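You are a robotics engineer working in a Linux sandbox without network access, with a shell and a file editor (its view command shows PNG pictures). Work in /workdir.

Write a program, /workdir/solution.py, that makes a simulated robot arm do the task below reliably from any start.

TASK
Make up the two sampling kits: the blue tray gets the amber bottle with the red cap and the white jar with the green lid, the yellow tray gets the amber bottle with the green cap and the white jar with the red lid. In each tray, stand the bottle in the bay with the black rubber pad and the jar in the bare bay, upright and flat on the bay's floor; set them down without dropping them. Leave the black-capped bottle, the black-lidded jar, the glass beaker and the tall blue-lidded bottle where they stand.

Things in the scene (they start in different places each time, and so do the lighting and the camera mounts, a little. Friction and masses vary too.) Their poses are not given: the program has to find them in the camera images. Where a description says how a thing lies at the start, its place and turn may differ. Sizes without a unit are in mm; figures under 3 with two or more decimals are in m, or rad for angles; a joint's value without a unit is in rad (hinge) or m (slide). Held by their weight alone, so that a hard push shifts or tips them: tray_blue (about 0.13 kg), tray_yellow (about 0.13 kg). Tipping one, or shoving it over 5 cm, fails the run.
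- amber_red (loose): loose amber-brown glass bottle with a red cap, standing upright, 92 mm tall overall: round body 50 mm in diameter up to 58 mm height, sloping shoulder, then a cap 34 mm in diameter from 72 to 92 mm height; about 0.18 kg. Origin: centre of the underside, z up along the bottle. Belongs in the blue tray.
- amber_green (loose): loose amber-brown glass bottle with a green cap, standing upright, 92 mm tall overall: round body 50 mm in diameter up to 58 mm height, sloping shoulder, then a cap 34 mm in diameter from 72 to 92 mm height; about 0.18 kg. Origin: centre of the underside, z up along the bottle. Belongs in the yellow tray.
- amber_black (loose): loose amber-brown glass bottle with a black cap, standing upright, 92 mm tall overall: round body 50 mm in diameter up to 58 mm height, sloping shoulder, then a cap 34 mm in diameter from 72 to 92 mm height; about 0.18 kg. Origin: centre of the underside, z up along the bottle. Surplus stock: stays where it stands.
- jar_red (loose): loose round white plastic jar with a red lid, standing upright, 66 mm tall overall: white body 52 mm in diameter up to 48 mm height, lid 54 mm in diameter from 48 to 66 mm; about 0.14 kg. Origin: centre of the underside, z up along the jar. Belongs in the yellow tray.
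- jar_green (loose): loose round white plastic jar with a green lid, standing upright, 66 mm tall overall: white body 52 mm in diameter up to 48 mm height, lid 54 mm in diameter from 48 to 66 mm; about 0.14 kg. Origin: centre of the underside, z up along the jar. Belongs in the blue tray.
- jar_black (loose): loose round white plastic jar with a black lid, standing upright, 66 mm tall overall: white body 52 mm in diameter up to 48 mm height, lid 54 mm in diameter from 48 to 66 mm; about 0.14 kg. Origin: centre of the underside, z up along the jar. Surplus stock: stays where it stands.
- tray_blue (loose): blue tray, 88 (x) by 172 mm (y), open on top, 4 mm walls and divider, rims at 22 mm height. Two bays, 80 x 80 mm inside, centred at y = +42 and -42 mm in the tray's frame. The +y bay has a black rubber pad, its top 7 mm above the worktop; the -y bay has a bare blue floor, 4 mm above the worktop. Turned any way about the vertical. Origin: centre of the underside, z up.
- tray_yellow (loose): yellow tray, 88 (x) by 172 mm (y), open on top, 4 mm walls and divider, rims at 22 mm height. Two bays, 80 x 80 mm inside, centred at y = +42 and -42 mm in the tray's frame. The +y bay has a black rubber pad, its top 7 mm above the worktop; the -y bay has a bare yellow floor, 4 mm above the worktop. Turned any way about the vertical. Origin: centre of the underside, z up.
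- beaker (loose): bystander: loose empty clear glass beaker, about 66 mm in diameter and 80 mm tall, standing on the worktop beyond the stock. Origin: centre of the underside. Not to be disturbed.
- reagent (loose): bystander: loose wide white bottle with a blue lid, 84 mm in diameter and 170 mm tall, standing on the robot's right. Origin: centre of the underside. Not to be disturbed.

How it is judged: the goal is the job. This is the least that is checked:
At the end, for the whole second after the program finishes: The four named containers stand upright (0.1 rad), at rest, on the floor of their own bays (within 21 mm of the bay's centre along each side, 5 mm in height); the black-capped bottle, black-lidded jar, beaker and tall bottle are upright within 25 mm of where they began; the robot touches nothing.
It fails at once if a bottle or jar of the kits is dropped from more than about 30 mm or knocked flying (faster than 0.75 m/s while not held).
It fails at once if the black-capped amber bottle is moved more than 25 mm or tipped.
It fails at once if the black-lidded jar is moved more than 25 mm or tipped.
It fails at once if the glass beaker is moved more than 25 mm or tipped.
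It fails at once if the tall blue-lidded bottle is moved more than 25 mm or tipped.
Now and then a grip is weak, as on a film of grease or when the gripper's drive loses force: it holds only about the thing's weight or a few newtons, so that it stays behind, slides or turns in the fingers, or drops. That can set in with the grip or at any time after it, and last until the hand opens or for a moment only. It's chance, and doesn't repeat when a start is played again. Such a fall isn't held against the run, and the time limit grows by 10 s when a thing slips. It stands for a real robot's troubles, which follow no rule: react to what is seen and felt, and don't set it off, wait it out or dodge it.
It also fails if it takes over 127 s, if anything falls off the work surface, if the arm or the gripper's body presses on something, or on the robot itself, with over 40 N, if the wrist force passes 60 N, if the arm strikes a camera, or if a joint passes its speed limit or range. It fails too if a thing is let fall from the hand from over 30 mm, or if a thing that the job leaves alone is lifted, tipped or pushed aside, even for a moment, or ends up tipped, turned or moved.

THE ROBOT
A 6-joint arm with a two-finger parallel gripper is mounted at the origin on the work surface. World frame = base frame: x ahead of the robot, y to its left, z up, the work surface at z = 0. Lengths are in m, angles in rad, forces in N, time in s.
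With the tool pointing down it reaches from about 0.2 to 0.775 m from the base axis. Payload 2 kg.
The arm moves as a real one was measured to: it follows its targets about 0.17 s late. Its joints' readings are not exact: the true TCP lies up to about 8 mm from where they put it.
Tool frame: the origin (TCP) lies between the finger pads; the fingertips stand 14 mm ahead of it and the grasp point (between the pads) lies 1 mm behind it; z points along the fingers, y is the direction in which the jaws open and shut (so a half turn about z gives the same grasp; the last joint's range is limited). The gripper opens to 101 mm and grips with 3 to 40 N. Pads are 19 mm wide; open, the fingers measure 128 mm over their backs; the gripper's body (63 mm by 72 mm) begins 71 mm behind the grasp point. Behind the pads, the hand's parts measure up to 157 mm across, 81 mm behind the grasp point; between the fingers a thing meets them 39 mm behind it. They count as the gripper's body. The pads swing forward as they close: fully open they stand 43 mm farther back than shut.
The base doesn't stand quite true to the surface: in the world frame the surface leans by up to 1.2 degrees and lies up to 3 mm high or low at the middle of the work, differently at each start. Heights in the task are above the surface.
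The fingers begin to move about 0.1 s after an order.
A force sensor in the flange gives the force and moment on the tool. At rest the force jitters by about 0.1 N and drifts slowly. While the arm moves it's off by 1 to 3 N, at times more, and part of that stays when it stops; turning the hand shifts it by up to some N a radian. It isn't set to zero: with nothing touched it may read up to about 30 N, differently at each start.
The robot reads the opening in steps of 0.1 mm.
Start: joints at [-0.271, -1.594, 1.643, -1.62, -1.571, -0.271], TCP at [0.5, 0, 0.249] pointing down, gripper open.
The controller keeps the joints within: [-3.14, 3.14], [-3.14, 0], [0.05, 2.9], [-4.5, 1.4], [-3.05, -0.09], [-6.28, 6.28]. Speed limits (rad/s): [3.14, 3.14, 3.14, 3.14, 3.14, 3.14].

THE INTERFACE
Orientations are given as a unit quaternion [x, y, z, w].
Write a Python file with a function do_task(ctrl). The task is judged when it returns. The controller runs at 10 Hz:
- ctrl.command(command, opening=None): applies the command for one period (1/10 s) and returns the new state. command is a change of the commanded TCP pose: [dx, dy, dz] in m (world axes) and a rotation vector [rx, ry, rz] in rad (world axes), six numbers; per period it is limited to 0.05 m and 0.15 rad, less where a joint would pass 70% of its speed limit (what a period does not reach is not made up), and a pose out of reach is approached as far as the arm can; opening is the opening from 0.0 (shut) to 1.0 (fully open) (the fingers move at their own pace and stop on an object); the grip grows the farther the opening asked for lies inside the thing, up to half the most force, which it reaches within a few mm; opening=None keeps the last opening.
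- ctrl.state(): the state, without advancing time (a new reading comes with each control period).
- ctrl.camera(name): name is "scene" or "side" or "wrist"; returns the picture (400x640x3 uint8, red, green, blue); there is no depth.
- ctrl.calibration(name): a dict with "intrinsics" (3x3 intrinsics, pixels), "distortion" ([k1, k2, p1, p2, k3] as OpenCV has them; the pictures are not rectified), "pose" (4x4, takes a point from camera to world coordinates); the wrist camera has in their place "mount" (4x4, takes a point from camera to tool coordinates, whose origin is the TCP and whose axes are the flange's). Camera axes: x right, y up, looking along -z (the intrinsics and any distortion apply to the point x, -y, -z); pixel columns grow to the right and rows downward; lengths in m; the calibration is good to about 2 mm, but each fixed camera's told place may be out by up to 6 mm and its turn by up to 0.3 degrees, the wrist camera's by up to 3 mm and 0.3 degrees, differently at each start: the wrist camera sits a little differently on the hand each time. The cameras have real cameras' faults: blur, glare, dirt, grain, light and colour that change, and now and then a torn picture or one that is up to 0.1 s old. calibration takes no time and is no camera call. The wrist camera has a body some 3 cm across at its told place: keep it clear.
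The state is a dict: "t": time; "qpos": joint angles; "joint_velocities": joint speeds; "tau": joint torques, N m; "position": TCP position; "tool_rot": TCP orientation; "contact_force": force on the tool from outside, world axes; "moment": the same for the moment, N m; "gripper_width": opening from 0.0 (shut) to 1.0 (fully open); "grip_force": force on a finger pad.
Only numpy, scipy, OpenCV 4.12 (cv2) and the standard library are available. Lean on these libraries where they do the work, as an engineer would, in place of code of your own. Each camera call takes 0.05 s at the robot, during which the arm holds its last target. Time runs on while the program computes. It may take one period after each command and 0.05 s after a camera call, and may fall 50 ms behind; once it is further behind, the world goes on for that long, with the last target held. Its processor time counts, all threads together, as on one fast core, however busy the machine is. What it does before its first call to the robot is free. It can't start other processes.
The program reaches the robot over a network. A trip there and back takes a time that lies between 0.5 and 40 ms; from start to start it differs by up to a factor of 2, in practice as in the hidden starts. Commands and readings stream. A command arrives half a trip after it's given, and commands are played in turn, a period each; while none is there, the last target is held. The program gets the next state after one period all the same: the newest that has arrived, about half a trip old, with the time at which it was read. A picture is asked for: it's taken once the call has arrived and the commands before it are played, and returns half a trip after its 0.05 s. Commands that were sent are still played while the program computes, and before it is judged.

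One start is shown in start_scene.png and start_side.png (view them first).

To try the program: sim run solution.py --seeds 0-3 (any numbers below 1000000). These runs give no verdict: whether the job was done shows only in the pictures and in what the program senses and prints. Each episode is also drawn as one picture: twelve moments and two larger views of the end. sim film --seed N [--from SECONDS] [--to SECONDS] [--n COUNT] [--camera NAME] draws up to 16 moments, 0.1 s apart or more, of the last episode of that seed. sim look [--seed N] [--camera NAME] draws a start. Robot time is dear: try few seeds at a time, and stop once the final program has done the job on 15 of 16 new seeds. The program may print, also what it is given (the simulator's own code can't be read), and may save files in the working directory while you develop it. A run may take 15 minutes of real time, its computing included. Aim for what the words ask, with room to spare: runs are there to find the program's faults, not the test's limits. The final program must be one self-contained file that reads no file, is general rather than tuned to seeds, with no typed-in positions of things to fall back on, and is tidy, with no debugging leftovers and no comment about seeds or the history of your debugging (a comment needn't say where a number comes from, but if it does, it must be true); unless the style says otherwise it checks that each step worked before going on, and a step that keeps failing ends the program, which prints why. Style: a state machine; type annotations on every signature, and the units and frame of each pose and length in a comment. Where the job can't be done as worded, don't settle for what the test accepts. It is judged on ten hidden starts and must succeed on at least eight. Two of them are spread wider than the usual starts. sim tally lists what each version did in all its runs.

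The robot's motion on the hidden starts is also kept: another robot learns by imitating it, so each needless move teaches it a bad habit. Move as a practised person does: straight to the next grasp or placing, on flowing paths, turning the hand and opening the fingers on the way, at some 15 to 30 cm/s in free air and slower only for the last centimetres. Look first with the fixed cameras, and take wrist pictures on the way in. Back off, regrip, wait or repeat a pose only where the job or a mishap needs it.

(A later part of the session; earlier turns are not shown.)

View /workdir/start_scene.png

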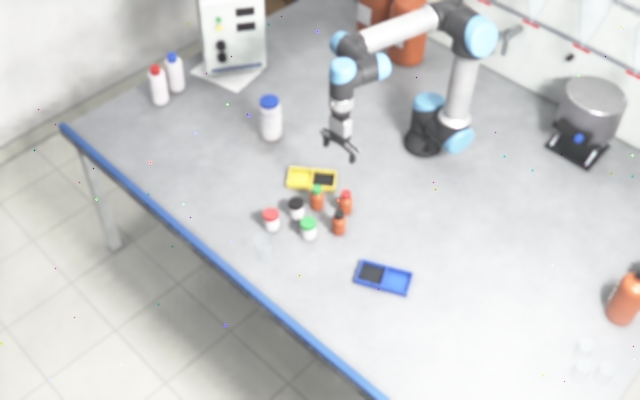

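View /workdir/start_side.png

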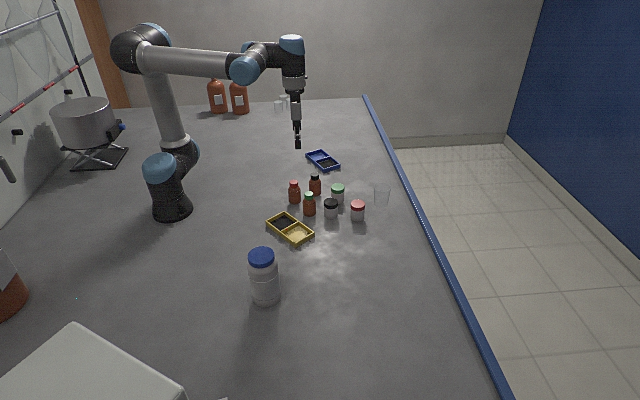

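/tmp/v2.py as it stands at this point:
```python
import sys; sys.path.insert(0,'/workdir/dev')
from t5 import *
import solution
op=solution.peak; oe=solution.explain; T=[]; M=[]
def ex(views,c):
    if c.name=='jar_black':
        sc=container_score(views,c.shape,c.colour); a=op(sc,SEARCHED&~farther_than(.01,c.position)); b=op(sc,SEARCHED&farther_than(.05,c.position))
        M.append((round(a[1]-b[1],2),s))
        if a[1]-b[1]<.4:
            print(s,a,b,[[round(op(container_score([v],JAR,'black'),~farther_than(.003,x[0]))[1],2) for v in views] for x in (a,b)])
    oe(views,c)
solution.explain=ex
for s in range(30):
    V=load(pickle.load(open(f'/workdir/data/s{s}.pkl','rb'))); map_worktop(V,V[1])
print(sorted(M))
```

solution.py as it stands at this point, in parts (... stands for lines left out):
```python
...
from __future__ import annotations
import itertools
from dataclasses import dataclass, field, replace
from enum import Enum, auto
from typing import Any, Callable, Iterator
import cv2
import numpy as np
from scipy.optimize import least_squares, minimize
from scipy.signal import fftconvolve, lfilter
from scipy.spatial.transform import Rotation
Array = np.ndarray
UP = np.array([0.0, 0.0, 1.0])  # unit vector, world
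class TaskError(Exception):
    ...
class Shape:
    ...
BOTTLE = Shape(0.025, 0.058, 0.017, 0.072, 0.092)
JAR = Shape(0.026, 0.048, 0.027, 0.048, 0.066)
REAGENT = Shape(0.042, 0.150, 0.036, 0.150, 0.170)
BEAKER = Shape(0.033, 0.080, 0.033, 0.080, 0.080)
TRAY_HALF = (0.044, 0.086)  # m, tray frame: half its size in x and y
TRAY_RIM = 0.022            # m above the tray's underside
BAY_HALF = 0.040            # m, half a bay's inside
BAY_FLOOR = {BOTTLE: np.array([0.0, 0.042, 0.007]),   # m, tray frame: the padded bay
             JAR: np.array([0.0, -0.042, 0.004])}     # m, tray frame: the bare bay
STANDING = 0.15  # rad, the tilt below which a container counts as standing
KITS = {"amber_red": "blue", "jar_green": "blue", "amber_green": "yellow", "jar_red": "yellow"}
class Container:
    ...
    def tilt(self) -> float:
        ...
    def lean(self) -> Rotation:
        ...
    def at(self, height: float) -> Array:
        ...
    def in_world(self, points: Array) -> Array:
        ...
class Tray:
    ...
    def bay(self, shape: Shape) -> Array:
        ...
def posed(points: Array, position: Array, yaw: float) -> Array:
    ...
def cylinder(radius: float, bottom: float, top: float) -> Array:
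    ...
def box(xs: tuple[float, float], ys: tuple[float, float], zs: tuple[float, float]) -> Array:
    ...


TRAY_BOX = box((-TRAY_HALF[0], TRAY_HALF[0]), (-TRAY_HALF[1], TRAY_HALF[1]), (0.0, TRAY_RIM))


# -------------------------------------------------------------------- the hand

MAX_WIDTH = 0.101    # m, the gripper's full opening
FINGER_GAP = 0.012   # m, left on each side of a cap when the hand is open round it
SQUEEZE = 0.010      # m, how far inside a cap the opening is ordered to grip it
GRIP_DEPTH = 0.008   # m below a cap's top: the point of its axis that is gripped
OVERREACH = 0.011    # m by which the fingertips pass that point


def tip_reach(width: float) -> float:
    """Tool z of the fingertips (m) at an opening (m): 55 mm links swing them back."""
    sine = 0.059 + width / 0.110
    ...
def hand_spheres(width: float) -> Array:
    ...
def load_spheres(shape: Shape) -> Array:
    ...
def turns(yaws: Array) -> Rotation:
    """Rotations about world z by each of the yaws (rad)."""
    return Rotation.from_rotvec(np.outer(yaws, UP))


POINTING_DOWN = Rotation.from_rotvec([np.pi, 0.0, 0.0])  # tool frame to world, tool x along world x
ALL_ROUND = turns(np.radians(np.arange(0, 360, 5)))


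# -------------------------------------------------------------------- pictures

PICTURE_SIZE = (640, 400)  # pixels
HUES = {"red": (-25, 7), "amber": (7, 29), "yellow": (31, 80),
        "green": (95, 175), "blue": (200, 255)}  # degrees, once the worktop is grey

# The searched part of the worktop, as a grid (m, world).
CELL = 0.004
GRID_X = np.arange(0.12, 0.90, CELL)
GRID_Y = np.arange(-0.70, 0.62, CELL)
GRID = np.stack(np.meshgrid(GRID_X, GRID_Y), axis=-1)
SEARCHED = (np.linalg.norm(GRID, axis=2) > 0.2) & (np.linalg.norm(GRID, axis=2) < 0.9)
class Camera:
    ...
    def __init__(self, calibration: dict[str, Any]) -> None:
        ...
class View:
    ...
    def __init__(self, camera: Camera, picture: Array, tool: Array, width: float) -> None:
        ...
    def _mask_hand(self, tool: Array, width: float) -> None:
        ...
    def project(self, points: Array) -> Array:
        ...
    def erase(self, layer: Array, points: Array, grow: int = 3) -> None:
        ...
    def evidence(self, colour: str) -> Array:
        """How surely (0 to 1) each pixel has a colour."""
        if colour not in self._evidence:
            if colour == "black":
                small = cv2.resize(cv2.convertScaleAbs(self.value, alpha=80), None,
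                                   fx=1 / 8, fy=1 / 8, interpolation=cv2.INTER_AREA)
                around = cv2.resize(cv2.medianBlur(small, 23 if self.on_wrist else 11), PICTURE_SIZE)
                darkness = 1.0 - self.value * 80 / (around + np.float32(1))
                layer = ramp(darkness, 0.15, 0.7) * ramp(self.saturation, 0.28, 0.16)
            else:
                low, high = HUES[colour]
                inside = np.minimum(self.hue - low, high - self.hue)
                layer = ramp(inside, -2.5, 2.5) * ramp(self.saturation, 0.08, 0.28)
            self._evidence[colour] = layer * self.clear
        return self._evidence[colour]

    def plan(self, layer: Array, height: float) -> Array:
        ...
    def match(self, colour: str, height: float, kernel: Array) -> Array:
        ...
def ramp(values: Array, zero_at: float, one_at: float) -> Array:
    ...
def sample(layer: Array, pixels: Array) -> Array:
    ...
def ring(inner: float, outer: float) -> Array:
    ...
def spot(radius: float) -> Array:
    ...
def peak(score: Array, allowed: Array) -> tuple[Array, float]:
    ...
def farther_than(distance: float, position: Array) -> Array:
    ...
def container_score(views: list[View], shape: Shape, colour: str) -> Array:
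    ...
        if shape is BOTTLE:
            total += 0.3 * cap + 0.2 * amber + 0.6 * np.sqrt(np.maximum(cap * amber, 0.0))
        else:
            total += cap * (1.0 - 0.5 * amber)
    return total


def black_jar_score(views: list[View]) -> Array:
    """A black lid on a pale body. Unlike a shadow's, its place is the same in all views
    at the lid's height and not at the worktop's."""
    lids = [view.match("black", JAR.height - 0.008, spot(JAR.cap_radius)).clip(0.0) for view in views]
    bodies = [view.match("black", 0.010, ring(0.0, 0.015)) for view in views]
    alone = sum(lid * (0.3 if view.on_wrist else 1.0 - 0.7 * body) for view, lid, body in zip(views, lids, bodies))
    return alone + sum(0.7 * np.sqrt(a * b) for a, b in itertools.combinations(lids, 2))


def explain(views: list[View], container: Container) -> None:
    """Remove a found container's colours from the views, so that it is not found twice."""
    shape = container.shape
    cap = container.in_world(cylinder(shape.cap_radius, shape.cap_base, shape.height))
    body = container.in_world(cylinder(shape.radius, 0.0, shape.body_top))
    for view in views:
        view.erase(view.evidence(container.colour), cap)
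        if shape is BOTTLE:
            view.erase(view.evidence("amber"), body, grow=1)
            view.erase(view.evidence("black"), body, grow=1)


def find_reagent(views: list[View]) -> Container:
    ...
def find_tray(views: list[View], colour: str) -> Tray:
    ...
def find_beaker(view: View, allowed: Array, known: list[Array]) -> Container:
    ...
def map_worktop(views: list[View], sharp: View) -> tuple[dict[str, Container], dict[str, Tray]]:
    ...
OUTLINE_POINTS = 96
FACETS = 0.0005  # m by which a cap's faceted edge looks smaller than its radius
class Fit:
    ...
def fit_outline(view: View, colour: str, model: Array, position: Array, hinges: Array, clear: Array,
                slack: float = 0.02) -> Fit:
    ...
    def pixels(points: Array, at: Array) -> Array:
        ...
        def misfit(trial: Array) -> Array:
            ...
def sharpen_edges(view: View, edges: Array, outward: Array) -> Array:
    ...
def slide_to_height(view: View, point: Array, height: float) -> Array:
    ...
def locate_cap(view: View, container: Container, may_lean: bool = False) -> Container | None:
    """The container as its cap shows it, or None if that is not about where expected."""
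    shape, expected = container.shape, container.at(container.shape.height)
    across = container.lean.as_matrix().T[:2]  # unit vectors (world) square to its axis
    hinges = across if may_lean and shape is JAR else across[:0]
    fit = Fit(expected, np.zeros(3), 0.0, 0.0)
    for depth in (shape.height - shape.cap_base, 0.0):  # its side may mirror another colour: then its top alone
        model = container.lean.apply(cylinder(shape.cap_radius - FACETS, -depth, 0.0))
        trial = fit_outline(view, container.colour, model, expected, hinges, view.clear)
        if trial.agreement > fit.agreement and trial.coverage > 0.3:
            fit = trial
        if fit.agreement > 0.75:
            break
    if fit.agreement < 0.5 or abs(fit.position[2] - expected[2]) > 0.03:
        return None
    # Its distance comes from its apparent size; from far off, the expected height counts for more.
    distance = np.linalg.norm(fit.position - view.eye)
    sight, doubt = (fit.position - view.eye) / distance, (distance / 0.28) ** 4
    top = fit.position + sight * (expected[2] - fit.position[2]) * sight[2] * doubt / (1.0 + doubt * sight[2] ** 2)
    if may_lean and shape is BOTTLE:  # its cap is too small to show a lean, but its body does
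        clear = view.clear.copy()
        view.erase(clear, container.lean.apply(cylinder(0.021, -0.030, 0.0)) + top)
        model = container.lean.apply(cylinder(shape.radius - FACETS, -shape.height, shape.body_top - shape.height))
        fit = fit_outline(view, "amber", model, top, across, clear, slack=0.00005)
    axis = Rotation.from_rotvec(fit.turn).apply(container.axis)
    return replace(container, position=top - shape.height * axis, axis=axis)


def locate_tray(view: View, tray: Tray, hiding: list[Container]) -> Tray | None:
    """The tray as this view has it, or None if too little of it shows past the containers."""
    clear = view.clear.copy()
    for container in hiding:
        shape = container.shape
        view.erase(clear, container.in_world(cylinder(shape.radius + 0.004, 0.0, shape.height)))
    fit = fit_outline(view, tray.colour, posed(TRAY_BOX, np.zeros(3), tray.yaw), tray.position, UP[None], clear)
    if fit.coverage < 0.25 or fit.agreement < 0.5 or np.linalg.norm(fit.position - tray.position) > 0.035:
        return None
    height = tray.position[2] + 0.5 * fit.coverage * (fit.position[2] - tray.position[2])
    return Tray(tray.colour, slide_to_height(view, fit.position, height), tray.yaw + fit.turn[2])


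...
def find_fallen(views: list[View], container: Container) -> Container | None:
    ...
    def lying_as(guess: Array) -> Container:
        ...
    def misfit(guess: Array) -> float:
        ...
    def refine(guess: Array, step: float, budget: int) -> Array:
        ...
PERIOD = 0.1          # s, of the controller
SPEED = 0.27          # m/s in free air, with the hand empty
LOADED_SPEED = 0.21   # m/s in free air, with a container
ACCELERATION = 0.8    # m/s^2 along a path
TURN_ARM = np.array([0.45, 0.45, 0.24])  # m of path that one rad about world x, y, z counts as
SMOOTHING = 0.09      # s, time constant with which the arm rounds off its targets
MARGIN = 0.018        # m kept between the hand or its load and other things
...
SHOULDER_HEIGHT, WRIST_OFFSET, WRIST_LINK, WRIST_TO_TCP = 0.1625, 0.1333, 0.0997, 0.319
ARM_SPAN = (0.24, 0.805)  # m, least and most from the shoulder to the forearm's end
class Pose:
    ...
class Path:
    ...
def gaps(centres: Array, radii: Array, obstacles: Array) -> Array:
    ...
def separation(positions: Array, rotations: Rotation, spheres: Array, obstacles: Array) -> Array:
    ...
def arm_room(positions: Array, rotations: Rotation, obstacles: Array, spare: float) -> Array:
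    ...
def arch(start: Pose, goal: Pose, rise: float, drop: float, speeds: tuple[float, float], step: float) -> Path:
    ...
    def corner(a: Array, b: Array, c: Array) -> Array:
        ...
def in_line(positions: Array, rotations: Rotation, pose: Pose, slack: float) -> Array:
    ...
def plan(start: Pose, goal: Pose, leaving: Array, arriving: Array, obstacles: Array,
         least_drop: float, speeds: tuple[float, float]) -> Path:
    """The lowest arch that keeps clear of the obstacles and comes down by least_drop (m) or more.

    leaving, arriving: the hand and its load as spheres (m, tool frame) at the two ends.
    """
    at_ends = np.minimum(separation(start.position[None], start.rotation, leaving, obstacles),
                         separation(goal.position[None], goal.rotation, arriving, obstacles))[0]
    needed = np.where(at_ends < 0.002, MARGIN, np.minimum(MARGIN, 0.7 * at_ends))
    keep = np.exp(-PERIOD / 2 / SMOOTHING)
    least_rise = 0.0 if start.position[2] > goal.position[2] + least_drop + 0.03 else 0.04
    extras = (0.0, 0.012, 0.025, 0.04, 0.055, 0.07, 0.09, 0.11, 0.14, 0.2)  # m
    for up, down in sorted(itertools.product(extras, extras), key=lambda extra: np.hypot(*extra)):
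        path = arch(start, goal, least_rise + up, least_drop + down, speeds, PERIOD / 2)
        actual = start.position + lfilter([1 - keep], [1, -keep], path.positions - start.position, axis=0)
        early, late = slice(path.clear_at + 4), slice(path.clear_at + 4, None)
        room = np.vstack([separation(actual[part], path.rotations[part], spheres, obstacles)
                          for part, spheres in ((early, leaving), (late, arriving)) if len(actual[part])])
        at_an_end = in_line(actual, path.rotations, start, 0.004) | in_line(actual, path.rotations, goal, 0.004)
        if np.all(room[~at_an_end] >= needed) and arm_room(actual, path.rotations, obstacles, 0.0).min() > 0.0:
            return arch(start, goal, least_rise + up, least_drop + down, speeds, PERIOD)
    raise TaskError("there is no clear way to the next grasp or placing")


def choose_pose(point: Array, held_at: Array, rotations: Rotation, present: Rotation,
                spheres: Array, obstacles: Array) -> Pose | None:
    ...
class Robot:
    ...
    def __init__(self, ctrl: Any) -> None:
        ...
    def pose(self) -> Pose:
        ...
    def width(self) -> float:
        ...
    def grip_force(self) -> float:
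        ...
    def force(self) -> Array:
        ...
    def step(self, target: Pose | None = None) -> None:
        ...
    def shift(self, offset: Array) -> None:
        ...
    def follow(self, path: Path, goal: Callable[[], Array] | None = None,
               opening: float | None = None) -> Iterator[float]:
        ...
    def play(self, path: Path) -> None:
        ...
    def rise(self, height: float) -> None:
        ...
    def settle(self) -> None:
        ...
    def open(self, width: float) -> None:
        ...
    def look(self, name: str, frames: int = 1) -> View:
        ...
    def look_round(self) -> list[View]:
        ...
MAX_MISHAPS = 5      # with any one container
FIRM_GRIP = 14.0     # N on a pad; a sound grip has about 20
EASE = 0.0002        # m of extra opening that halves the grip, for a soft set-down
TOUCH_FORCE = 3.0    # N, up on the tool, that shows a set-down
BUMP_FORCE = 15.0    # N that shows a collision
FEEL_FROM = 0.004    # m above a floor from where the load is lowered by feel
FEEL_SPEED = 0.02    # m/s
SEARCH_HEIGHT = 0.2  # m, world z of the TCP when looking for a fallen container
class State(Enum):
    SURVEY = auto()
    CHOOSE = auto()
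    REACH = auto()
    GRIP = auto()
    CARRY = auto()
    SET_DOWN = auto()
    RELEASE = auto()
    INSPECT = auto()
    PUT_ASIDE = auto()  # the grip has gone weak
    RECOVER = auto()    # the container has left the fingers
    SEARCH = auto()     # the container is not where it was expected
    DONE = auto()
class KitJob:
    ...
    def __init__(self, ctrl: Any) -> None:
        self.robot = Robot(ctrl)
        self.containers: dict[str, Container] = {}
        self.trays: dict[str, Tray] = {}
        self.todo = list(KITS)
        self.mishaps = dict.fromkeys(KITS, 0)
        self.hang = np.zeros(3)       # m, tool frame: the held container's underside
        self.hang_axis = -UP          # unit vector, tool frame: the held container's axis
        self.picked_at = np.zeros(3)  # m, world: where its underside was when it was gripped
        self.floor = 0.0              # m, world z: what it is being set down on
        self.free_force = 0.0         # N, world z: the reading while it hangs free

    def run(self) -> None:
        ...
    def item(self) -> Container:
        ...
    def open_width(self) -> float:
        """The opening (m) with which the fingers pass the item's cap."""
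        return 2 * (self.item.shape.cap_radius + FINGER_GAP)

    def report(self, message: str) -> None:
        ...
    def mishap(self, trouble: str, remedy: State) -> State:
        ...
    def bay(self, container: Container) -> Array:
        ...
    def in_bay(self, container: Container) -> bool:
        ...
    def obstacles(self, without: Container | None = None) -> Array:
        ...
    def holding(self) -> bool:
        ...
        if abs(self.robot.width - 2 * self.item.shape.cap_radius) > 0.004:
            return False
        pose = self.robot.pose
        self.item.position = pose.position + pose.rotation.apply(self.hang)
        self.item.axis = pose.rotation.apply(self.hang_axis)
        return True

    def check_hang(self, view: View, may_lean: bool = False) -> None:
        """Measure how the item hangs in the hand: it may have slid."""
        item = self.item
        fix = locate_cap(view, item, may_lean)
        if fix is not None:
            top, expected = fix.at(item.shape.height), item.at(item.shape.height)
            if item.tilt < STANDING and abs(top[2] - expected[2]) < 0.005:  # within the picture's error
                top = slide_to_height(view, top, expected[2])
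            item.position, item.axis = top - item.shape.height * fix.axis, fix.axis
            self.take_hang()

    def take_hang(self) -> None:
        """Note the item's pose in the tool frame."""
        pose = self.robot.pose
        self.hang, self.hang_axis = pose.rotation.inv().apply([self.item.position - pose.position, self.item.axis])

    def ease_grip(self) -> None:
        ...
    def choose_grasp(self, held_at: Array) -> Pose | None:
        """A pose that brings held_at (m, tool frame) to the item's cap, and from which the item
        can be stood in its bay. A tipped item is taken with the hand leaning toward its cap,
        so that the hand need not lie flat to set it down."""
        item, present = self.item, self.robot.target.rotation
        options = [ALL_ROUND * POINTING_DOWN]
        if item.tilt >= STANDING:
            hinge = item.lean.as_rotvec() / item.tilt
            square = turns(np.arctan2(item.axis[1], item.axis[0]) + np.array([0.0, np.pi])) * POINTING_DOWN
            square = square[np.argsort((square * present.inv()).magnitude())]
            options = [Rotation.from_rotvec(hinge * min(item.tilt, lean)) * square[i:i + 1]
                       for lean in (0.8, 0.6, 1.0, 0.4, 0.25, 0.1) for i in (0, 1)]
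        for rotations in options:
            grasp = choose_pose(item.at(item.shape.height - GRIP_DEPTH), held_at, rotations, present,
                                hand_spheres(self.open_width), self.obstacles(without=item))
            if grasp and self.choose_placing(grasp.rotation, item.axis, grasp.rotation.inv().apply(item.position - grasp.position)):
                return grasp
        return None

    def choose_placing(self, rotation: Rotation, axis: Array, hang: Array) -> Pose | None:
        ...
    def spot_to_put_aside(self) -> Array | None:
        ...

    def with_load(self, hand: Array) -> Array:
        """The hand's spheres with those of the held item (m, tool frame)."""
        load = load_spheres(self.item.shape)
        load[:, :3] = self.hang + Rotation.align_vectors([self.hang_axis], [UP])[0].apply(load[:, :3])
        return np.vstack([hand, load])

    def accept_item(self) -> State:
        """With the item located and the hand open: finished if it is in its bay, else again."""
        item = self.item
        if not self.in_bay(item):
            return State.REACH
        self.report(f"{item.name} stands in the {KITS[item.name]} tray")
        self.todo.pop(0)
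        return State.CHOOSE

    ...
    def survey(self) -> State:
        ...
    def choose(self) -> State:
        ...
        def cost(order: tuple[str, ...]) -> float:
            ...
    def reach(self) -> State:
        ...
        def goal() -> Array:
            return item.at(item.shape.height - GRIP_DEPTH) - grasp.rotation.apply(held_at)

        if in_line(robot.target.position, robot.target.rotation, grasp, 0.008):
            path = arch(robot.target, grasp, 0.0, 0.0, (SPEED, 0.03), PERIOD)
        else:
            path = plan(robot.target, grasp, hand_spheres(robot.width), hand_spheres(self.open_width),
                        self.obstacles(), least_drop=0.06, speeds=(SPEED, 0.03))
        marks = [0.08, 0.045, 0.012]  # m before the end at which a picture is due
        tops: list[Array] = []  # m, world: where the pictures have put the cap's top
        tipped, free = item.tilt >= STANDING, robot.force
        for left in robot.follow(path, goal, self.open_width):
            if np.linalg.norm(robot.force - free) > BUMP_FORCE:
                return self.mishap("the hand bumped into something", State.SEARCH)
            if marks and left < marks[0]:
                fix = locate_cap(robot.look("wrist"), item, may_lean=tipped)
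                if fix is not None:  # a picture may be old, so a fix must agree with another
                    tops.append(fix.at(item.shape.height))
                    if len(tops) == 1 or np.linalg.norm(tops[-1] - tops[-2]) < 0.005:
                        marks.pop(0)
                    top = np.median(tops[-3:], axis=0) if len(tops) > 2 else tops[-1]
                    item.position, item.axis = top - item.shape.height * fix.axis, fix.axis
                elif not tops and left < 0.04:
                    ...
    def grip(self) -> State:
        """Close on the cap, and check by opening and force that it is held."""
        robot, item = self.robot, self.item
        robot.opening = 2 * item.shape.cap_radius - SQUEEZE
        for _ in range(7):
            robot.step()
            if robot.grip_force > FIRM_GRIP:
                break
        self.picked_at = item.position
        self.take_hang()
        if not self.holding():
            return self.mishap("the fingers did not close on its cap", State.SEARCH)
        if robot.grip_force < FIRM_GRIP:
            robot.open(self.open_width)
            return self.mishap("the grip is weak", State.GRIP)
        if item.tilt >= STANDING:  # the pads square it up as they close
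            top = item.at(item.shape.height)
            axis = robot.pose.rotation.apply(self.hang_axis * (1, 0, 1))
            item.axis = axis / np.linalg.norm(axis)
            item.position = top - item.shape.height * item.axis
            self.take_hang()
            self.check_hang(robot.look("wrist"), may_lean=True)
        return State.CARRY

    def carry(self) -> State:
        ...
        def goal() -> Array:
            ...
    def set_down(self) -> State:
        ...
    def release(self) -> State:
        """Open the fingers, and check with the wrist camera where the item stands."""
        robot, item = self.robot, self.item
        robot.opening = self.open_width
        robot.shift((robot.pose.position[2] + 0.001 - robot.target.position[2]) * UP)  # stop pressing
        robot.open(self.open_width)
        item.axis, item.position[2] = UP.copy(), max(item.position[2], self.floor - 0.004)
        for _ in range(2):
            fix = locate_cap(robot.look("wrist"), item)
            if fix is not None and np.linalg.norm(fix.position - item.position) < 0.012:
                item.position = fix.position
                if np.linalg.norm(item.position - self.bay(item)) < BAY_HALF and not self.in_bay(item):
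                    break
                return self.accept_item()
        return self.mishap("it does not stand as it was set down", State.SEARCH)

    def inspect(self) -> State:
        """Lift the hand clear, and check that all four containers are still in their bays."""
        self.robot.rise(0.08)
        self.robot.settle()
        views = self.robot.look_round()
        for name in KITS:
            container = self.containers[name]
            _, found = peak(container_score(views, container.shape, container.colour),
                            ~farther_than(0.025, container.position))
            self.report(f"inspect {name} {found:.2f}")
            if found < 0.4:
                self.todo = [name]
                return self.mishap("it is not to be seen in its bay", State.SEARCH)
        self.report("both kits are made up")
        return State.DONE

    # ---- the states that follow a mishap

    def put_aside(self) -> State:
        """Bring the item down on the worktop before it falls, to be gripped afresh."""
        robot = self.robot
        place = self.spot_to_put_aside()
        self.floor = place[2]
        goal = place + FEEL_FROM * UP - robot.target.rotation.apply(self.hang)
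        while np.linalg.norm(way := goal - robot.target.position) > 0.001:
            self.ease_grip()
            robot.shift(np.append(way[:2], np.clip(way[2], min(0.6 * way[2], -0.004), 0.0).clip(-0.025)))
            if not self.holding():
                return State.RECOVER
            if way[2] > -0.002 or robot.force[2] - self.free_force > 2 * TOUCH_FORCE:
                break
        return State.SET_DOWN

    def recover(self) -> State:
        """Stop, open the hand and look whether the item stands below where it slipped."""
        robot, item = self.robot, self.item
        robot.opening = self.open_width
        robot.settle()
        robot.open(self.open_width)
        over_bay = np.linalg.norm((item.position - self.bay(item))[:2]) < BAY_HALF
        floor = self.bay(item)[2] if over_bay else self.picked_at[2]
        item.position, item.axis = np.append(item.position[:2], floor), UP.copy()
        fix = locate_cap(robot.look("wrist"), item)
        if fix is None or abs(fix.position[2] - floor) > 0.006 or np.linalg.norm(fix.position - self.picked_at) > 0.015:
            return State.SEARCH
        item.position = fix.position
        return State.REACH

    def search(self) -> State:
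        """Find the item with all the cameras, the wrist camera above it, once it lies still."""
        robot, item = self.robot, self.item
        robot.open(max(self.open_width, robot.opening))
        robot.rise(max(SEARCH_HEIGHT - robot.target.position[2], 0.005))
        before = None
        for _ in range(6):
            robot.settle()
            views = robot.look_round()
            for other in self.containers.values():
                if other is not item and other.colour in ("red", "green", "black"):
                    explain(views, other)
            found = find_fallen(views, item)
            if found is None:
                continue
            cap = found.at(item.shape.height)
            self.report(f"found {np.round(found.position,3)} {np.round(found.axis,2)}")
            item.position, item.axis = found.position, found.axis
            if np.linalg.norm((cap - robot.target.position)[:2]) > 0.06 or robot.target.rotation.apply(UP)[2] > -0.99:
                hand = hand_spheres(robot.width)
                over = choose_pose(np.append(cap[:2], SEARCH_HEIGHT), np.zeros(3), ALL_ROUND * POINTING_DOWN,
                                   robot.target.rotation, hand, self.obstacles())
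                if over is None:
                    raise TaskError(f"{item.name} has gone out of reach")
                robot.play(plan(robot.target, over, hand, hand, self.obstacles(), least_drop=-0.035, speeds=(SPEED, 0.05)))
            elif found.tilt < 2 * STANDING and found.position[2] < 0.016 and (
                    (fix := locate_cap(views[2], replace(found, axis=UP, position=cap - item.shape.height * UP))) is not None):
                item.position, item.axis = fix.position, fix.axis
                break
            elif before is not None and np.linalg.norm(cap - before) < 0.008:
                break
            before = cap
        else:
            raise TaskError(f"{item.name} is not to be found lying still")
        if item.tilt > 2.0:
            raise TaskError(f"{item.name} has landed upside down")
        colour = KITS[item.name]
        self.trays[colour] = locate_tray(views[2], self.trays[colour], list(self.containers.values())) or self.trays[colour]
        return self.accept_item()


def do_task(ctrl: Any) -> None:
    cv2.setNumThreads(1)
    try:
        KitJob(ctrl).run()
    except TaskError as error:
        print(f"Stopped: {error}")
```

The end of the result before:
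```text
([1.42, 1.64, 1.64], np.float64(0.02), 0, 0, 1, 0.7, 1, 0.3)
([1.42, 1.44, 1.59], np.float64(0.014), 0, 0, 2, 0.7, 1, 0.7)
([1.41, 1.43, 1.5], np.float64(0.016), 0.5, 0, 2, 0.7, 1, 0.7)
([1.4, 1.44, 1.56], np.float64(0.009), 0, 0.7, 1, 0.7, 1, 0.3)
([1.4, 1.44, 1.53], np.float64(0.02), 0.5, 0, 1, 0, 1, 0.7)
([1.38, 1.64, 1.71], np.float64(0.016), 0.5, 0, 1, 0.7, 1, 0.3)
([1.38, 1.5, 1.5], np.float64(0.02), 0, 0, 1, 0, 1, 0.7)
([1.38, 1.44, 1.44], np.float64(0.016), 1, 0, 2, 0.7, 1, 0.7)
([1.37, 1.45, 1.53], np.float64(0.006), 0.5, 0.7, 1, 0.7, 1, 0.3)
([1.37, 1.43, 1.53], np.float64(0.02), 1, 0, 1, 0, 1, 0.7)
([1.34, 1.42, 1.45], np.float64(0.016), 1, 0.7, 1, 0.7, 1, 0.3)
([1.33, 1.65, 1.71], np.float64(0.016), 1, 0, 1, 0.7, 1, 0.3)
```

```bash
cd /workdir; python3 - <<'E'
s=open('solution.py').read()
def rep(a,b):
    global s
    assert s.count(a)==1,(s.count(a),a)
    s=s.replace(a,b)
def between(a,b,new):
    global s
    assert s.count(a)==1,a
    i=s.index(a); j=s.index(b,i); s=s[:i]+new+s[j:]
between("def black_jar_score(","def explain(",'''def black_jar_score(views: list[View]) -> Array:
    """Unlike a shadow, the black lid has a white body below it and lies at one place in all views."""
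    scores = []
    for view in views:
        lid = view.match("black", JAR.height - 0.008, ring(0.0, JAR.cap_radius)).clip(0.0)
        white, black = (view.match(colour, 0.012, ring(0.0, 0.016)) for colour in ("white", "black"))
        scores.append(lid * (0.3 if view.on_wrist else 1.0 + white - 0.7 * black))
    return sum(scores) + sum(0.7 * np.sqrt(a * b) for a, b in itertools.combinations(scores, 2))


''')
between('''            if colour == "black":
                small''','''            else:
                low, high''','''            if colour in BRIGHTNESS:
                small = cv2.resize(cv2.convertScaleAbs(self.value, alpha=80), None,
                                   fx=1 / 8, fy=1 / 8, interpolation=cv2.INTER_AREA)
                around = cv2.resize(cv2.medianBlur(small, 23 if self.on_wrist else 11), PICTURE_SIZE)
                layer = (ramp(self.value * 80 / (around + np.float32(1)), *BRIGHTNESS[colour])
                         * ramp(self.saturation, 0.28, 0.16))
''')
rep('''# degrees, once the worktop is grey
''','''# degrees, once the worktop is grey
BRIGHTNESS = {"black": (0.85, 0.3), "white": (0.85, 1.25)}  # against the surroundings: not at all, surely
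''')
rep("FINGER_GAP = 0.012   # m, left on each side of a cap when the hand is open round it","FINGER_GAPS = (0.012, 0.006)  # m on each side of a cap with the hand open round it: usual, and if crowded")
rep("MAX_WIDTH = 0.101    # m","MAX_WIDTH = 0.101  # m")
rep("SQUEEZE = 0.010      # m","SQUEEZE = 0.010    # m");rep("GRIP_DEPTH = 0.008   # m","GRIP_DEPTH = 0.008  # m")
rep("cap_radius + FINGER_GAP)","cap_radius + self.finger_gap)")
rep('''        self.hang = np.zeros(3) ''','''        self.searched: set[str] = set()  # the containers that have been looked for afresh
        self.finger_gap = FINGER_GAPS[0]  # m
        self.hang = np.zeros(3) ''')
between("    def check_hang(","    def take_hang",'''    def check_hang(self, view: View) -> None:
        """Measure how the item hangs in the hand: it may have slid."""
        item = self.item
        fix = locate_cap(view, item)
        if fix is not None:
            sight = fix.at(item.shape.height) - view.eye
            farther = np.linalg.norm(sight) - np.linalg.norm(item.at(item.shape.height) - view.eye)  # m
            item.position = fix.position
            if abs(farther) < 0.006:  # no more than the picture's error in distance
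                item.position -= farther * sight / np.linalg.norm(sight)
            self.take_hang()

''')
rep('''            self.take_hang()
            self.check_hang(robot.look("wrist"), may_lean=True)
''','''            self.take_hang()
''')
between("        for rotations in options:\n            grasp","        return None\n\n    def choose_placing",'''        for self.finger_gap, rotations in itertools.product(FINGER_GAPS, options):
            grasp = choose_pose(item.at(item.shape.height - GRIP_DEPTH), held_at, rotations, present,
                                hand_spheres(self.open_width), self.obstacles(without=item))
            if grasp is not None:
                hang = grasp.rotation.inv().apply(item.position - grasp.position)
                if self.choose_placing(grasp.rotation, item.axis, hang) is not None:
                    return grasp
''')
rep("for self.finger_gap, rotations in itertools.product(FINGER_GAPS, options):\n","for gap, rotations in itertools.product(FINGER_GAPS, options):\n            self.finger_gap = gap\n")
rep("elif not tops and left < 0.04:","elif not tops and left < 0.04 and item.name not in self.searched:")
between('''        for _ in range(2):
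            fix = locate_cap''','''        return self.mishap("it does not stand''','''        for _ in range(2):
            if self.confirm_standing(robot.look("wrist"), within=0.012):
                return self.accept_item()
''')
rep('''    def accept_item(self)''','''    def confirm_standing(self, view: View, within: float) -> bool:
        """Whether a wrist view shows the item upright, its cap within a distance (m) of where
        expected; if so, note where it stands."""
        item = self.item
        upright = replace(item, position=item.at(item.shape.height) - item.shape.height * UP, axis=UP)
        fix = locate_cap(view, upright)
        if fix is None or np.linalg.norm(fix.position - upright.position) > within:
            return False
        leaning = locate_cap(view, fix, may_lean=True)
        if leaning is not None and leaning.tilt > 0.25:
            return False
        item.position, item.axis = fix.position, UP
        return True

    def accept_item(self)''')
rep("item.axis, item.position[2] = UP.copy(), max(item.position[2], self.floor - 0.004)","item.position[2] = max(item.position[2], self.floor - 0.004)")
rep('''            self.report(f"inspect {name} {found:.2f}")
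''','')
between("    def put_aside(","def do_task(",'''    def put_aside(self) -> State:
        """Bring the item down on the worktop before it falls, to be gripped afresh."""
        robot = self.robot
        place = self.spot_to_put_aside()
        self.floor = place[2]
        goal = place + FEEL_FROM * UP - robot.target.rotation.apply(self.hang)
        while True:
            way = goal - robot.target.position
            self.ease_grip()
            robot.shift(np.append(way[:2], np.clip(0.6 * way[2], -0.025, 0.0)))
            if not self.holding():
                return State.RECOVER
            if way[2] > -0.005 or robot.force[2] - self.free_force > 2 * TOUCH_FORCE:
                return State.SET_DOWN

    def recover(self) -> State:
        """Stop, open the hand and look whether the item stands below where it slipped."""
        robot, item = self.robot, self.item
        robot.opening = self.open_width
        robot.settle()
        robot.open(self.open_width)
        over_bay = np.linalg.norm((item.position - self.bay(item))[:2]) < BAY_HALF
        floor = self.bay(item)[2] if over_bay else self.picked_at[2]  # m, world z
        item.position = np.append(item.position[:2], floor)
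        if (item.tilt < STANDING and self.confirm_standing(robot.look("wrist"), within=0.03)
                and abs(item.position[2] - floor) < 0.006):
            return self.accept_item()
        return State.SEARCH

    def search(self) -> State:
        """Find the item with all the cameras, the wrist camera above it, once it lies still."""
        robot, item = self.robot, self.item
        robot.open(max(self.open_width, robot.opening))
        robot.rise(max(SEARCH_HEIGHT - robot.target.position[2], 0.005))
        before = np.full(3, np.inf)  # m, world: where its cap was at the last look
        for _ in range(6):
            robot.settle()
            views = robot.look_round()
            for other in self.containers.values():
                if other is not item and other.colour == item.colour or other is not item and other.shape is BOTTLE:
                    explain(views, other)
            found = find_fallen(views, item)
            if found is None:
                continue
            item.position, item.axis = found.position, found.axis
            cap = item.at(item.shape.height)
            if np.linalg.norm((cap - robot.target.position)[:2]) > 0.07:
                self.hover_over(cap)
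            elif item.tilt < 2 * STANDING and self.confirm_standing(views[2], within=0.012):
                break
            elif np.linalg.norm(cap - before) < 0.008:
                break
            before = cap
        else:
            raise TaskError(f"{item.name} is not to be found lying still")
        if item.tilt > 2.0:
            raise TaskError(f"{item.name} has landed upside down")
        self.report(f"{item.name} is found {'standing' if item.tilt < STANDING else 'tipped over'}")
        self.searched.add(item.name)
        tray = self.trays[KITS[item.name]]  # the fall may have shifted it
        self.trays[tray.colour] = locate_tray(views[2], tray, list(self.containers.values())) or tray
        return self.accept_item()

    def hover_over(self, point: Array) -> None:
        """Bring the hand, pointing down, to the search height over a point (m, world)."""
        robot, hand = self.robot, hand_spheres(self.robot.width)
        over = choose_pose(np.append(point[:2], SEARCH_HEIGHT), np.zeros(3), ALL_ROUND * POINTING_DOWN,
                           robot.target.rotation, hand, self.obstacles())
        if over is None:
            raise TaskError(f"{self.item.name} has gone out of reach")
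        robot.play(plan(robot.target, over, hand, hand, self.obstacles(), least_drop=0.0, speeds=(SPEED, 0.05)))


''')
rep("if other is not item and other.colour == item.colour or other is not item and other.shape is BOTTLE:","if other is not item and other.shape in BAY_FLOOR:")
rep("least_rise = 0.0 if start.position[2] > goal.position[2] + least_drop + 0.03 else 0.04","least_rise = 0.0 if start.position[2] > obstacles[:, 2].max() + 0.02 else 0.04")
open('solution.py','w').write(s)
E
python3 /tmp/v2.py | tail -1; sed -n '/^# -* the job/,$p' solution.py
```

```text
[(0.24, 20), (0.28, 21), (0.34, 9), (0.38, 1), (0.49, 8), (0.61, 2), (0.64, 18), (0.67, 24), (0.75, 5), (0.79, 17), (0.85, 11), (0.96, 0), (0.97, 26), (0.99, 4), (1.02, 6), (1.08, 10), (1.27, 12), (1.49, 15), (1.49, 27), (1.67, 29), (1.74, 25), (1.75, 13), (1.86, 22), (1.88, 3), (2.12, 14), (2.15, 16), (2.16, 19), (2.16, 23), (2.22, 7), (2.23, 28)]
# --------------------------------------------------------------------- the job

MAX_MISHAPS = 5      # with any one container
FIRM_GRIP = 14.0     # N on a pad; a sound grip has about 20
EASE = 0.0002        # m of extra opening that halves the grip, for a soft set-down
TOUCH_FORCE = 3.0    # N, up on the tool, that shows a set-down
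BUMP_FORCE = 15.0    # N that shows a collision
FEEL_FROM = 0.004    # m above a floor from where the load is lowered by feel
FEEL_SPEED = 0.02    # m/s
SEARCH_HEIGHT = 0.2  # m, world z of the TCP when looking for a fallen container


class State(Enum):
    SURVEY = auto()
    CHOOSE = auto()
    REACH = auto()
    GRIP = auto()
    CARRY = auto()
    SET_DOWN = auto()
    RELEASE = auto()
    INSPECT = auto()
    PUT_ASIDE = auto()  # the grip has gone weak
    RECOVER = auto()    # the container has left the fingers
    SEARCH = auto()     # the container is not where it was expected
    DONE = auto()


class KitJob:
    """The state machine: each state's method does its step, checks it and names the next."""

    def __init__(self, ctrl: Any) -> None:
        self.robot = Robot(ctrl)
        self.containers: dict[str, Container] = {}
        self.trays: dict[str, Tray] = {}
        self.todo = list(KITS)
        self.mishaps = dict.fromkeys(KITS, 0)
        self.searched: set[str] = set()  # the containers that have been looked for afresh
        self.finger_gap = FINGER_GAPS[0]  # m
        self.hang = np.zeros(3)       # m, tool frame: the held container's underside
        self.hang_axis = -UP          # unit vector, tool frame: the held container's axis
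        self.picked_at = np.zeros(3)  # m, world: where its underside was when it was gripped
        self.floor = 0.0              # m, world z: what it is being set down on
        self.free_force = 0.0         # N, world z: the reading while it hangs free

    def run(self) -> None:
        steps = {State.SURVEY: self.survey, State.CHOOSE: self.choose, State.REACH: self.reach,
                 State.GRIP: self.grip, State.CARRY: self.carry, State.SET_DOWN: self.set_down,
                 State.RELEASE: self.release, State.INSPECT: self.inspect,
                 State.PUT_ASIDE: self.put_aside, State.RECOVER: self.recover, State.SEARCH: self.search}
        state = State.SURVEY
        while state is not State.DONE:
            state = steps[state]()

    # ---- what the states share

    @property
    def item(self) -> Container:
        """The container being worked on."""
        return self.containers[self.todo[0]]

    @property
    def open_width(self) -> float:
        """The opening (m) with which the fingers pass the item's cap."""
        return 2 * (self.item.shape.cap_radius + self.finger_gap)

    def report(self, message: str) -> None:
        print(f"{self.robot.state['t']:5.1f} s  {message}")

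    def mishap(self, trouble: str, remedy: State) -> State:
        """Count a mishap with the item, and give up if there have been too many."""
        self.report(f"{self.item.name}: {trouble}")
        self.mishaps[self.item.name] += 1
        if self.mishaps[self.item.name] > MAX_MISHAPS:
            raise TaskError(f"{self.item.name} keeps failing; last, {trouble}")
        return remedy

    def bay(self, container: Container) -> Array:
        """Centre of the floor of a container's bay (m, world)."""
        return self.trays[KITS[container.name]].bay(container.shape)

    def in_bay(self, container: Container) -> bool:
        """Whether a container stands within its bay's walls and on its floor."""
        yaw = self.trays[KITS[container.name]].yaw
        offset = abs(posed(container.position - self.bay(container), np.zeros(3), -yaw))  # m, tray frame
        return bool(max(offset[:2]) < BAY_HALF - container.shape.radius + 0.004 and offset[2] < 0.012
                    and container.tilt < STANDING)

    def obstacles(self, without: Container | None = None) -> Array:
        """Everything on the worktop as upright cylinders: x, y, top, radius (m, world)."""
        rows = [(*tray.bay(shape)[:2], tray.position[2] + TRAY_RIM, 0.060)
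                for tray in self.trays.values() for shape in BAY_FLOOR]
        for thing in self.containers.values():
            if thing is not without:
                shape, bulge = thing.shape, np.sin(thing.tilt) * UP
                rows += [(*(thing.at(height) + radius * bulge), radius) for height, radius in (
                    (shape.height, shape.cap_radius), ((shape.body_top + shape.cap_base) / 2, shape.radius),
                    (shape.body_top / 3, shape.radius))]
        return np.array(rows)

    def holding(self) -> bool:
        """Whether the item's cap is still between the fingers; if so, move the item along."""
        if abs(self.robot.width - 2 * self.item.shape.cap_radius) > 0.004:
            return False
        pose = self.robot.pose
        self.item.position = pose.position + pose.rotation.apply(self.hang)
        self.item.axis = pose.rotation.apply(self.hang_axis)
        return True

    def check_hang(self, view: View) -> None:
        """Measure how the item hangs in the hand: it may have slid."""
        item = self.item
        fix = locate_cap(view, item)
        if fix is not None:
            sight = fix.at(item.shape.height) - view.eye
            farther = np.linalg.norm(sight) - np.linalg.norm(item.at(item.shape.height) - view.eye)  # m
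            item.position = fix.position
            if abs(farther) < 0.006:  # no more than the picture's error in distance
                item.position -= farther * sight / np.linalg.norm(sight)
            self.take_hang()

    def take_hang(self) -> None:
        """Note the item's pose in the tool frame."""
        pose = self.robot.pose
        self.hang, self.hang_axis = pose.rotation.inv().apply([self.item.position - pose.position, self.item.axis])

    def ease_grip(self) -> None:
        """Lighten a firm grip, so that the item slides rather than presses when it lands."""
        if self.robot.grip_force > FIRM_GRIP and self.robot.opening < self.robot.width - SQUEEZE / 2:
            self.robot.opening = self.robot.width + EASE

    def choose_grasp(self, held_at: Array) -> Pose | None:
        """A pose that brings held_at (m, tool frame) to the item's cap, and from which the item
        can be stood in its bay. A tipped item is taken with the hand leaning toward its cap,
        so that the hand need not lie flat to set it down."""
        item, present = self.item, self.robot.target.rotation
        options = [ALL_ROUND * POINTING_DOWN]
        if item.tilt >= STANDING:
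            hinge = item.lean.as_rotvec() / item.tilt
            square = turns(np.arctan2(item.axis[1], item.axis[0]) + np.array([0.0, np.pi])) * POINTING_DOWN
            square = square[np.argsort((square * present.inv()).magnitude())]
            options = [Rotation.from_rotvec(hinge * min(item.tilt, lean)) * square[i:i + 1]
                       for lean in (0.8, 0.6, 1.0, 0.4, 0.25, 0.1) for i in (0, 1)]
        for gap, rotations in itertools.product(FINGER_GAPS, options):
            self.finger_gap = gap
            grasp = choose_pose(item.at(item.shape.height - GRIP_DEPTH), held_at, rotations, present,
                                hand_spheres(self.open_width), self.obstacles(without=item))
            if grasp is not None:
                hang = grasp.rotation.inv().apply(item.position - grasp.position)
                if self.choose_placing(grasp.rotation, item.axis, hang) is not None:
                    return grasp
        return None

    def choose_placing(self, rotation: Rotation, axis: Array, hang: Array) -> Pose | None:
        """A pose that holds the item upright just above its bay's floor, if the hand's rotation
        and the item's axis (world) are as given now, and its underside is at hang (m, tool frame)."""
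        upright = replace(self.item, axis=axis).lean.inv() * rotation
        worktop = (0.0, 0.0, self.bay(self.item)[2], 1.0)
        return choose_pose(self.bay(self.item) + FEEL_FROM * UP, hang, ALL_ROUND * upright, rotation,
                           hand_spheres(self.open_width), np.vstack([self.obstacles(without=self.item), worktop]))

    def spot_to_put_aside(self) -> Array | None:
        """A free place (m, world) on the worktop that the item can go straight down to."""
        robot, item = self.robot, self.item
        if item.tilt >= STANDING:
            return None
        if np.linalg.norm((item.position - self.picked_at)[:2]) < 0.006:
            return self.picked_at
        place = robot.target.position + robot.target.rotation.apply(self.hang)
        place[2] = min(self.picked_at[2], self.trays[KITS[item.name]].position[2])
        room = separation((place - robot.target.rotation.apply(self.hang))[None], robot.target.rotation,
                          self.with_load(hand_spheres(self.open_width)), self.obstacles(without=item))
        return place if room.min() > 0.010 else None

    def with_load(self, hand: Array) -> Array:
        """The hand's spheres with those of the held item (m, tool frame)."""
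        load = load_spheres(self.item.shape)
        load[:, :3] = self.hang + Rotation.align_vectors([self.hang_axis], [UP])[0].apply(load[:, :3])
        return np.vstack([hand, load])

    def confirm_standing(self, view: View, within: float) -> bool:
        """Whether a wrist view shows the item upright, its cap within a distance (m) of where
        expected; if so, note where it stands."""
        item = self.item
        upright = replace(item, position=item.at(item.shape.height) - item.shape.height * UP, axis=UP)
        fix = locate_cap(view, upright)
        if fix is None or np.linalg.norm(fix.position - upright.position) > within:
            return False
        leaning = locate_cap(view, fix, may_lean=True)
        if leaning is not None and leaning.tilt > 0.25:
            return False
        item.position, item.axis = fix.position, UP
        return True

    def accept_item(self) -> State:
        """With the item located and the hand open: finished if it is in its bay, else again."""
        item = self.item
        if not self.in_bay(item):
            return State.REACH
        self.report(f"{item.name} stands in the {KITS[item.name]} tray")
        self.todo.pop(0)
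        return State.CHOOSE

    # ---- the states of the job

    def survey(self) -> State:
        """Map the worktop from where the arm stands."""
        for attempts_left in (2, 1, 0):
            views = self.robot.look_round()
            try:
                self.containers, self.trays = map_worktop(views, sharp=views[1])
                break
            except TaskError:
                if not attempts_left:
                    raise
        return State.CHOOSE

    def choose(self) -> State:
        """Order what is left for short empty moves and little carrying over other things."""
        if not self.todo:
            return State.INSPECT

        def cost(order: tuple[str, ...]) -> float:
            places = {name: c.position[:2] for name, c in self.containers.items()}  # m, world
            hand, total = self.robot.target.position[:2], 0.0
            for name in order:
                start, end = places.pop(name), self.bay(self.containers[name])[:2]
                others, line = np.array(list(places.values())) - start, end - start
                nearest = np.clip(others @ line / (line @ line + 1e-9), 0.0, 1.0)[:, None] * line
                crossed = np.count_nonzero(np.linalg.norm(others - nearest, axis=1) < 0.07)
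                total += np.linalg.norm(start - hand) + 0.15 * crossed
                hand = places[name] = end
            return total

        self.todo = list(min(itertools.permutations(self.todo), key=cost))
        return State.REACH

    def reach(self) -> State:
        """Bring the open fingers round the item's cap, correcting by wrist pictures."""
        robot, item = self.robot, self.item
        held_at = np.array([0.0, 0.0, tip_reach(2 * item.shape.cap_radius) - OVERREACH])  # m, tool frame
        grasp = self.choose_grasp(held_at)
        if grasp is None:
            if len(self.todo) == 1:
                raise TaskError(f"there is no room, or no reach, to grip {item.name} and stand it in its bay")
            remedy = self.mishap("there is no room to move it yet", State.REACH)
            self.todo.append(self.todo.pop(0))
            return remedy

        def goal() -> Array:
            return item.at(item.shape.height - GRIP_DEPTH) - grasp.rotation.apply(held_at)

        if in_line(robot.target.position, robot.target.rotation, grasp, 0.008):
            path = arch(robot.target, grasp, 0.0, 0.0, (SPEED, 0.03), PERIOD)
        else:
            path = plan(robot.target, grasp, hand_spheres(robot.width), hand_spheres(self.open_width),
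                        self.obstacles(), least_drop=0.06, speeds=(SPEED, 0.03))
        marks = [0.08, 0.045, 0.012]  # m before the end at which a picture is due
        tops: list[Array] = []  # m, world: where the pictures have put the cap's top
        tipped, free = item.tilt >= STANDING, robot.force
        for left in robot.follow(path, goal, self.open_width):
            if np.linalg.norm(robot.force - free) > BUMP_FORCE:
                return self.mishap("the hand bumped into something", State.SEARCH)
            if marks and left < marks[0]:
                fix = locate_cap(robot.look("wrist"), item, may_lean=tipped)
                if fix is not None:  # a picture may be old, so a fix must agree with another
                    tops.append(fix.at(item.shape.height))
                    if len(tops) == 1 or np.linalg.norm(tops[-1] - tops[-2]) < 0.005:
                        marks.pop(0)
                    top = np.median(tops[-3:], axis=0) if len(tops) > 2 else tops[-1]
                    item.position, item.axis = top - item.shape.height * fix.axis, fix.axis
                elif not tops and left < 0.04 and item.name not in self.searched:
                    return self.mishap("its cap is not where it was expected", State.SEARCH)
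        while np.linalg.norm(error := goal() - robot.target.position) > 0.0015:
            robot.shift(error / max(1.0, np.linalg.norm(error) / 0.005))
        if np.linalg.norm(robot.pose.position - robot.target.position) > 0.012:
            robot.settle()
            if np.linalg.norm(goal() - robot.target.position) > 0.003:
                return self.mishap("the arm fell short of it", State.REACH)
        return State.GRIP

    def grip(self) -> State:
        """Close on the cap, and check by opening and force that it is held."""
        robot, item = self.robot, self.item
        robot.opening = 2 * item.shape.cap_radius - SQUEEZE
        for _ in range(7):
            robot.step()
            if robot.grip_force > FIRM_GRIP:
                break
        self.picked_at = item.position
        self.take_hang()
        if not self.holding():
            return self.mishap("the fingers did not close on its cap", State.SEARCH)
        if robot.grip_force < FIRM_GRIP:
            robot.open(self.open_width)
            return self.mishap("the grip is weak", State.GRIP)
        if item.tilt >= STANDING:  # the pads square it up as they close
            top = item.at(item.shape.height)
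            axis = robot.pose.rotation.apply(self.hang_axis * (1, 0, 1))
            item.axis = axis / np.linalg.norm(axis)
            item.position = top - item.shape.height * item.axis
            self.take_hang()
        return State.CARRY

    def carry(self) -> State:
        """Take the item, upright, to just above its bay's floor, correcting by wrist pictures."""
        robot, item = self.robot, self.item
        colour, obstacles = KITS[item.name], self.obstacles(without=item)
        above = self.choose_placing(robot.target.rotation, robot.target.rotation.apply(self.hang_axis), self.hang)
        if above is None:
            raise TaskError(f"there is no room, or no reach, to set {item.name} in its bay")

        def goal() -> Array:
            return self.bay(item) + FEEL_FROM * UP - above.rotation.apply(self.hang)

        load = self.with_load(hand_spheres(robot.width))
        worktop = (0.0, 0.0, self.trays[colour].position[2], 1.0)
        path = plan(robot.target, above, load, load, np.vstack([obstacles, worktop]),
                    least_drop=0.04, speeds=(LOADED_SPEED, FEEL_SPEED))
        marks = [0.09, 0.045]  # m before the end at which a picture is due
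        seen = False
        forces = [robot.force]
        for left in robot.follow(path, goal):
            if not self.holding():
                return self.mishap("it slipped out of the fingers", State.RECOVER)
            self.free_force = float(np.median(forces[-8:], axis=0)[2])
            push = robot.force - np.median(forces[-8:], axis=0)
            forces.append(robot.force)
            if left < 0.04 and push[2] > 2 * TOUCH_FORCE:
                break
            if len(forces) > 3 and np.linalg.norm(push) > BUMP_FORCE:
                robot.rise(0.02)
                return self.mishap("it bumped into something", State.CARRY)
            if left < 0.015:
                self.ease_grip()
            elif left > 0.06 and robot.grip_force < FIRM_GRIP and self.spot_to_put_aside() is not None:
                return self.mishap("the grip has gone weak", State.PUT_ASIDE)
            if marks and 0.015 < left < marks[0]:
                view = robot.look("wrist")
                self.check_hang(view)
                tray = locate_tray(view, self.trays[colour], list(self.containers.values()))
                if tray is not None:  # a picture may be old, so a fix must agree with another
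                    if not seen or np.linalg.norm(tray.bay(item.shape) - self.bay(item)) < 0.005:
                        marks.pop(0)
                    self.trays[colour], seen = tray, True
        self.floor = self.bay(item)[2]
        return State.SET_DOWN

    def set_down(self) -> State:
        """Lower the item until the floor takes its weight."""
        robot, item = self.robot, self.item
        while True:
            if not self.holding():
                return self.mishap("it slipped out of the fingers", State.RECOVER)
            # In a weak grip it slides up without a push to be felt, but it stands by then.
            if robot.force[2] - self.free_force > TOUCH_FORCE or item.position[2] < self.floor - 0.011:
                break
            self.ease_grip()
            robot.shift(-FEEL_SPEED * PERIOD * UP)
        if item.position[2] > self.floor + 0.011:
            robot.shift((robot.pose.position[2] - robot.target.position[2]) * UP)
            self.check_hang(robot.look("wrist"))
            if item.position[2] > self.floor + 0.011:
                robot.opening = 2 * item.shape.cap_radius - SQUEEZE
                robot.step()
                return self.mishap("it came down on something", State.CARRY)
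        return State.RELEASE

    def release(self) -> State:
        """Open the fingers, and check with the wrist camera where the item stands."""
        robot, item = self.robot, self.item
        robot.opening = self.open_width
        robot.shift((robot.pose.position[2] + 0.001 - robot.target.position[2]) * UP)  # stop pressing
        robot.open(self.open_width)
        item.position[2] = max(item.position[2], self.floor - 0.004)
        for _ in range(2):
            if self.confirm_standing(robot.look("wrist"), within=0.012):
                return self.accept_item()
        return self.mishap("it does not stand as it was set down", State.SEARCH)

    def inspect(self) -> State:
        """Lift the hand clear, and check that all four containers are still in their bays."""
        self.robot.rise(0.08)
        self.robot.settle()
        views = self.robot.look_round()
        for name in KITS:
            container = self.containers[name]
            _, found = peak(container_score(views, container.shape, container.colour),
                            ~farther_than(0.025, container.position))
            if found < 0.4:
                self.todo = [name]
                return self.mishap("it is not to be seen in its bay", State.SEARCH)
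        self.report("both kits are made up")
        return State.DONE

    # ---- the states that follow a mishap

    def put_aside(self) -> State:
        """Bring the item down on the worktop before it falls, to be gripped afresh."""
        robot = self.robot
        place = self.spot_to_put_aside()
        self.floor = place[2]
        goal = place + FEEL_FROM * UP - robot.target.rotation.apply(self.hang)
        while True:
            way = goal - robot.target.position
            self.ease_grip()
            robot.shift(np.append(way[:2], np.clip(0.6 * way[2], -0.025, 0.0)))
            if not self.holding():
                return State.RECOVER
            if way[2] > -0.005 or robot.force[2] - self.free_force > 2 * TOUCH_FORCE:
                return State.SET_DOWN

    def recover(self) -> State:
        """Stop, open the hand and look whether the item stands below where it slipped."""
        robot, item = self.robot, self.item
        robot.opening = self.open_width
        robot.settle()
        robot.open(self.open_width)
        over_bay = np.linalg.norm((item.position - self.bay(item))[:2]) < BAY_HALF
        floor = self.bay(item)[2] if over_bay else self.picked_at[2]  # m, world z
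        item.position = np.append(item.position[:2], floor)
        if (item.tilt < STANDING and self.confirm_standing(robot.look("wrist"), within=0.03)
                and abs(item.position[2] - floor) < 0.006):
            return self.accept_item()
        return State.SEARCH

    def search(self) -> State:
        """Find the item with all the cameras, the wrist camera above it, once it lies still."""
        robot, item = self.robot, self.item
        robot.open(max(self.open_width, robot.opening))
        robot.rise(max(SEARCH_HEIGHT - robot.target.position[2], 0.005))
        before = np.full(3, np.inf)  # m, world: where its cap was at the last look
        for _ in range(6):
            robot.settle()
            views = robot.look_round()
            for other in self.containers.values():
                if other is not item and other.shape in BAY_FLOOR:
                    explain(views, other)
            found = find_fallen(views, item)
            if found is None:
                continue
            item.position, item.axis = found.position, found.axis
            cap = item.at(item.shape.height)
            if np.linalg.norm((cap - robot.target.position)[:2]) > 0.07:
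                self.hover_over(cap)
            elif item.tilt < 2 * STANDING and self.confirm_standing(views[2], within=0.012):
                break
            elif np.linalg.norm(cap - before) < 0.008:
                break
            before = cap
        else:
            raise TaskError(f"{item.name} is not to be found lying still")
        if item.tilt > 2.0:
            raise TaskError(f"{item.name} has landed upside down")
        self.report(f"{item.name} is found {'standing' if item.tilt < STANDING else 'tipped over'}")
        self.searched.add(item.name)
        tray = self.trays[KITS[item.name]]  # the fall may have shifted it
        self.trays[tray.colour] = locate_tray(views[2], tray, list(self.containers.values())) or tray
        return self.accept_item()

    def hover_over(self, point: Array) -> None:
        """Bring the hand, pointing down, to the search height over a point (m, world)."""
        robot, hand = self.robot, hand_spheres(self.robot.width)
        over = choose_pose(np.append(point[:2], SEARCH_HEIGHT), np.zeros(3), ALL_ROUND * POINTING_DOWN,
                           robot.target.rotation, hand, self.obstacles())
        if over is None:
            raise TaskError(f"{self.item.name} has gone out of reach")
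        robot.play(plan(robot.target, over, hand, hand, self.obstacles(), least_drop=0.0, speeds=(SPEED, 0.05)))


def do_task(ctrl: Any) -> None:
    cv2.setNumThreads(1)
    try:
        KitJob(ctrl).run()
    except TaskError as error:
        print(f"Stopped: {error}")
```

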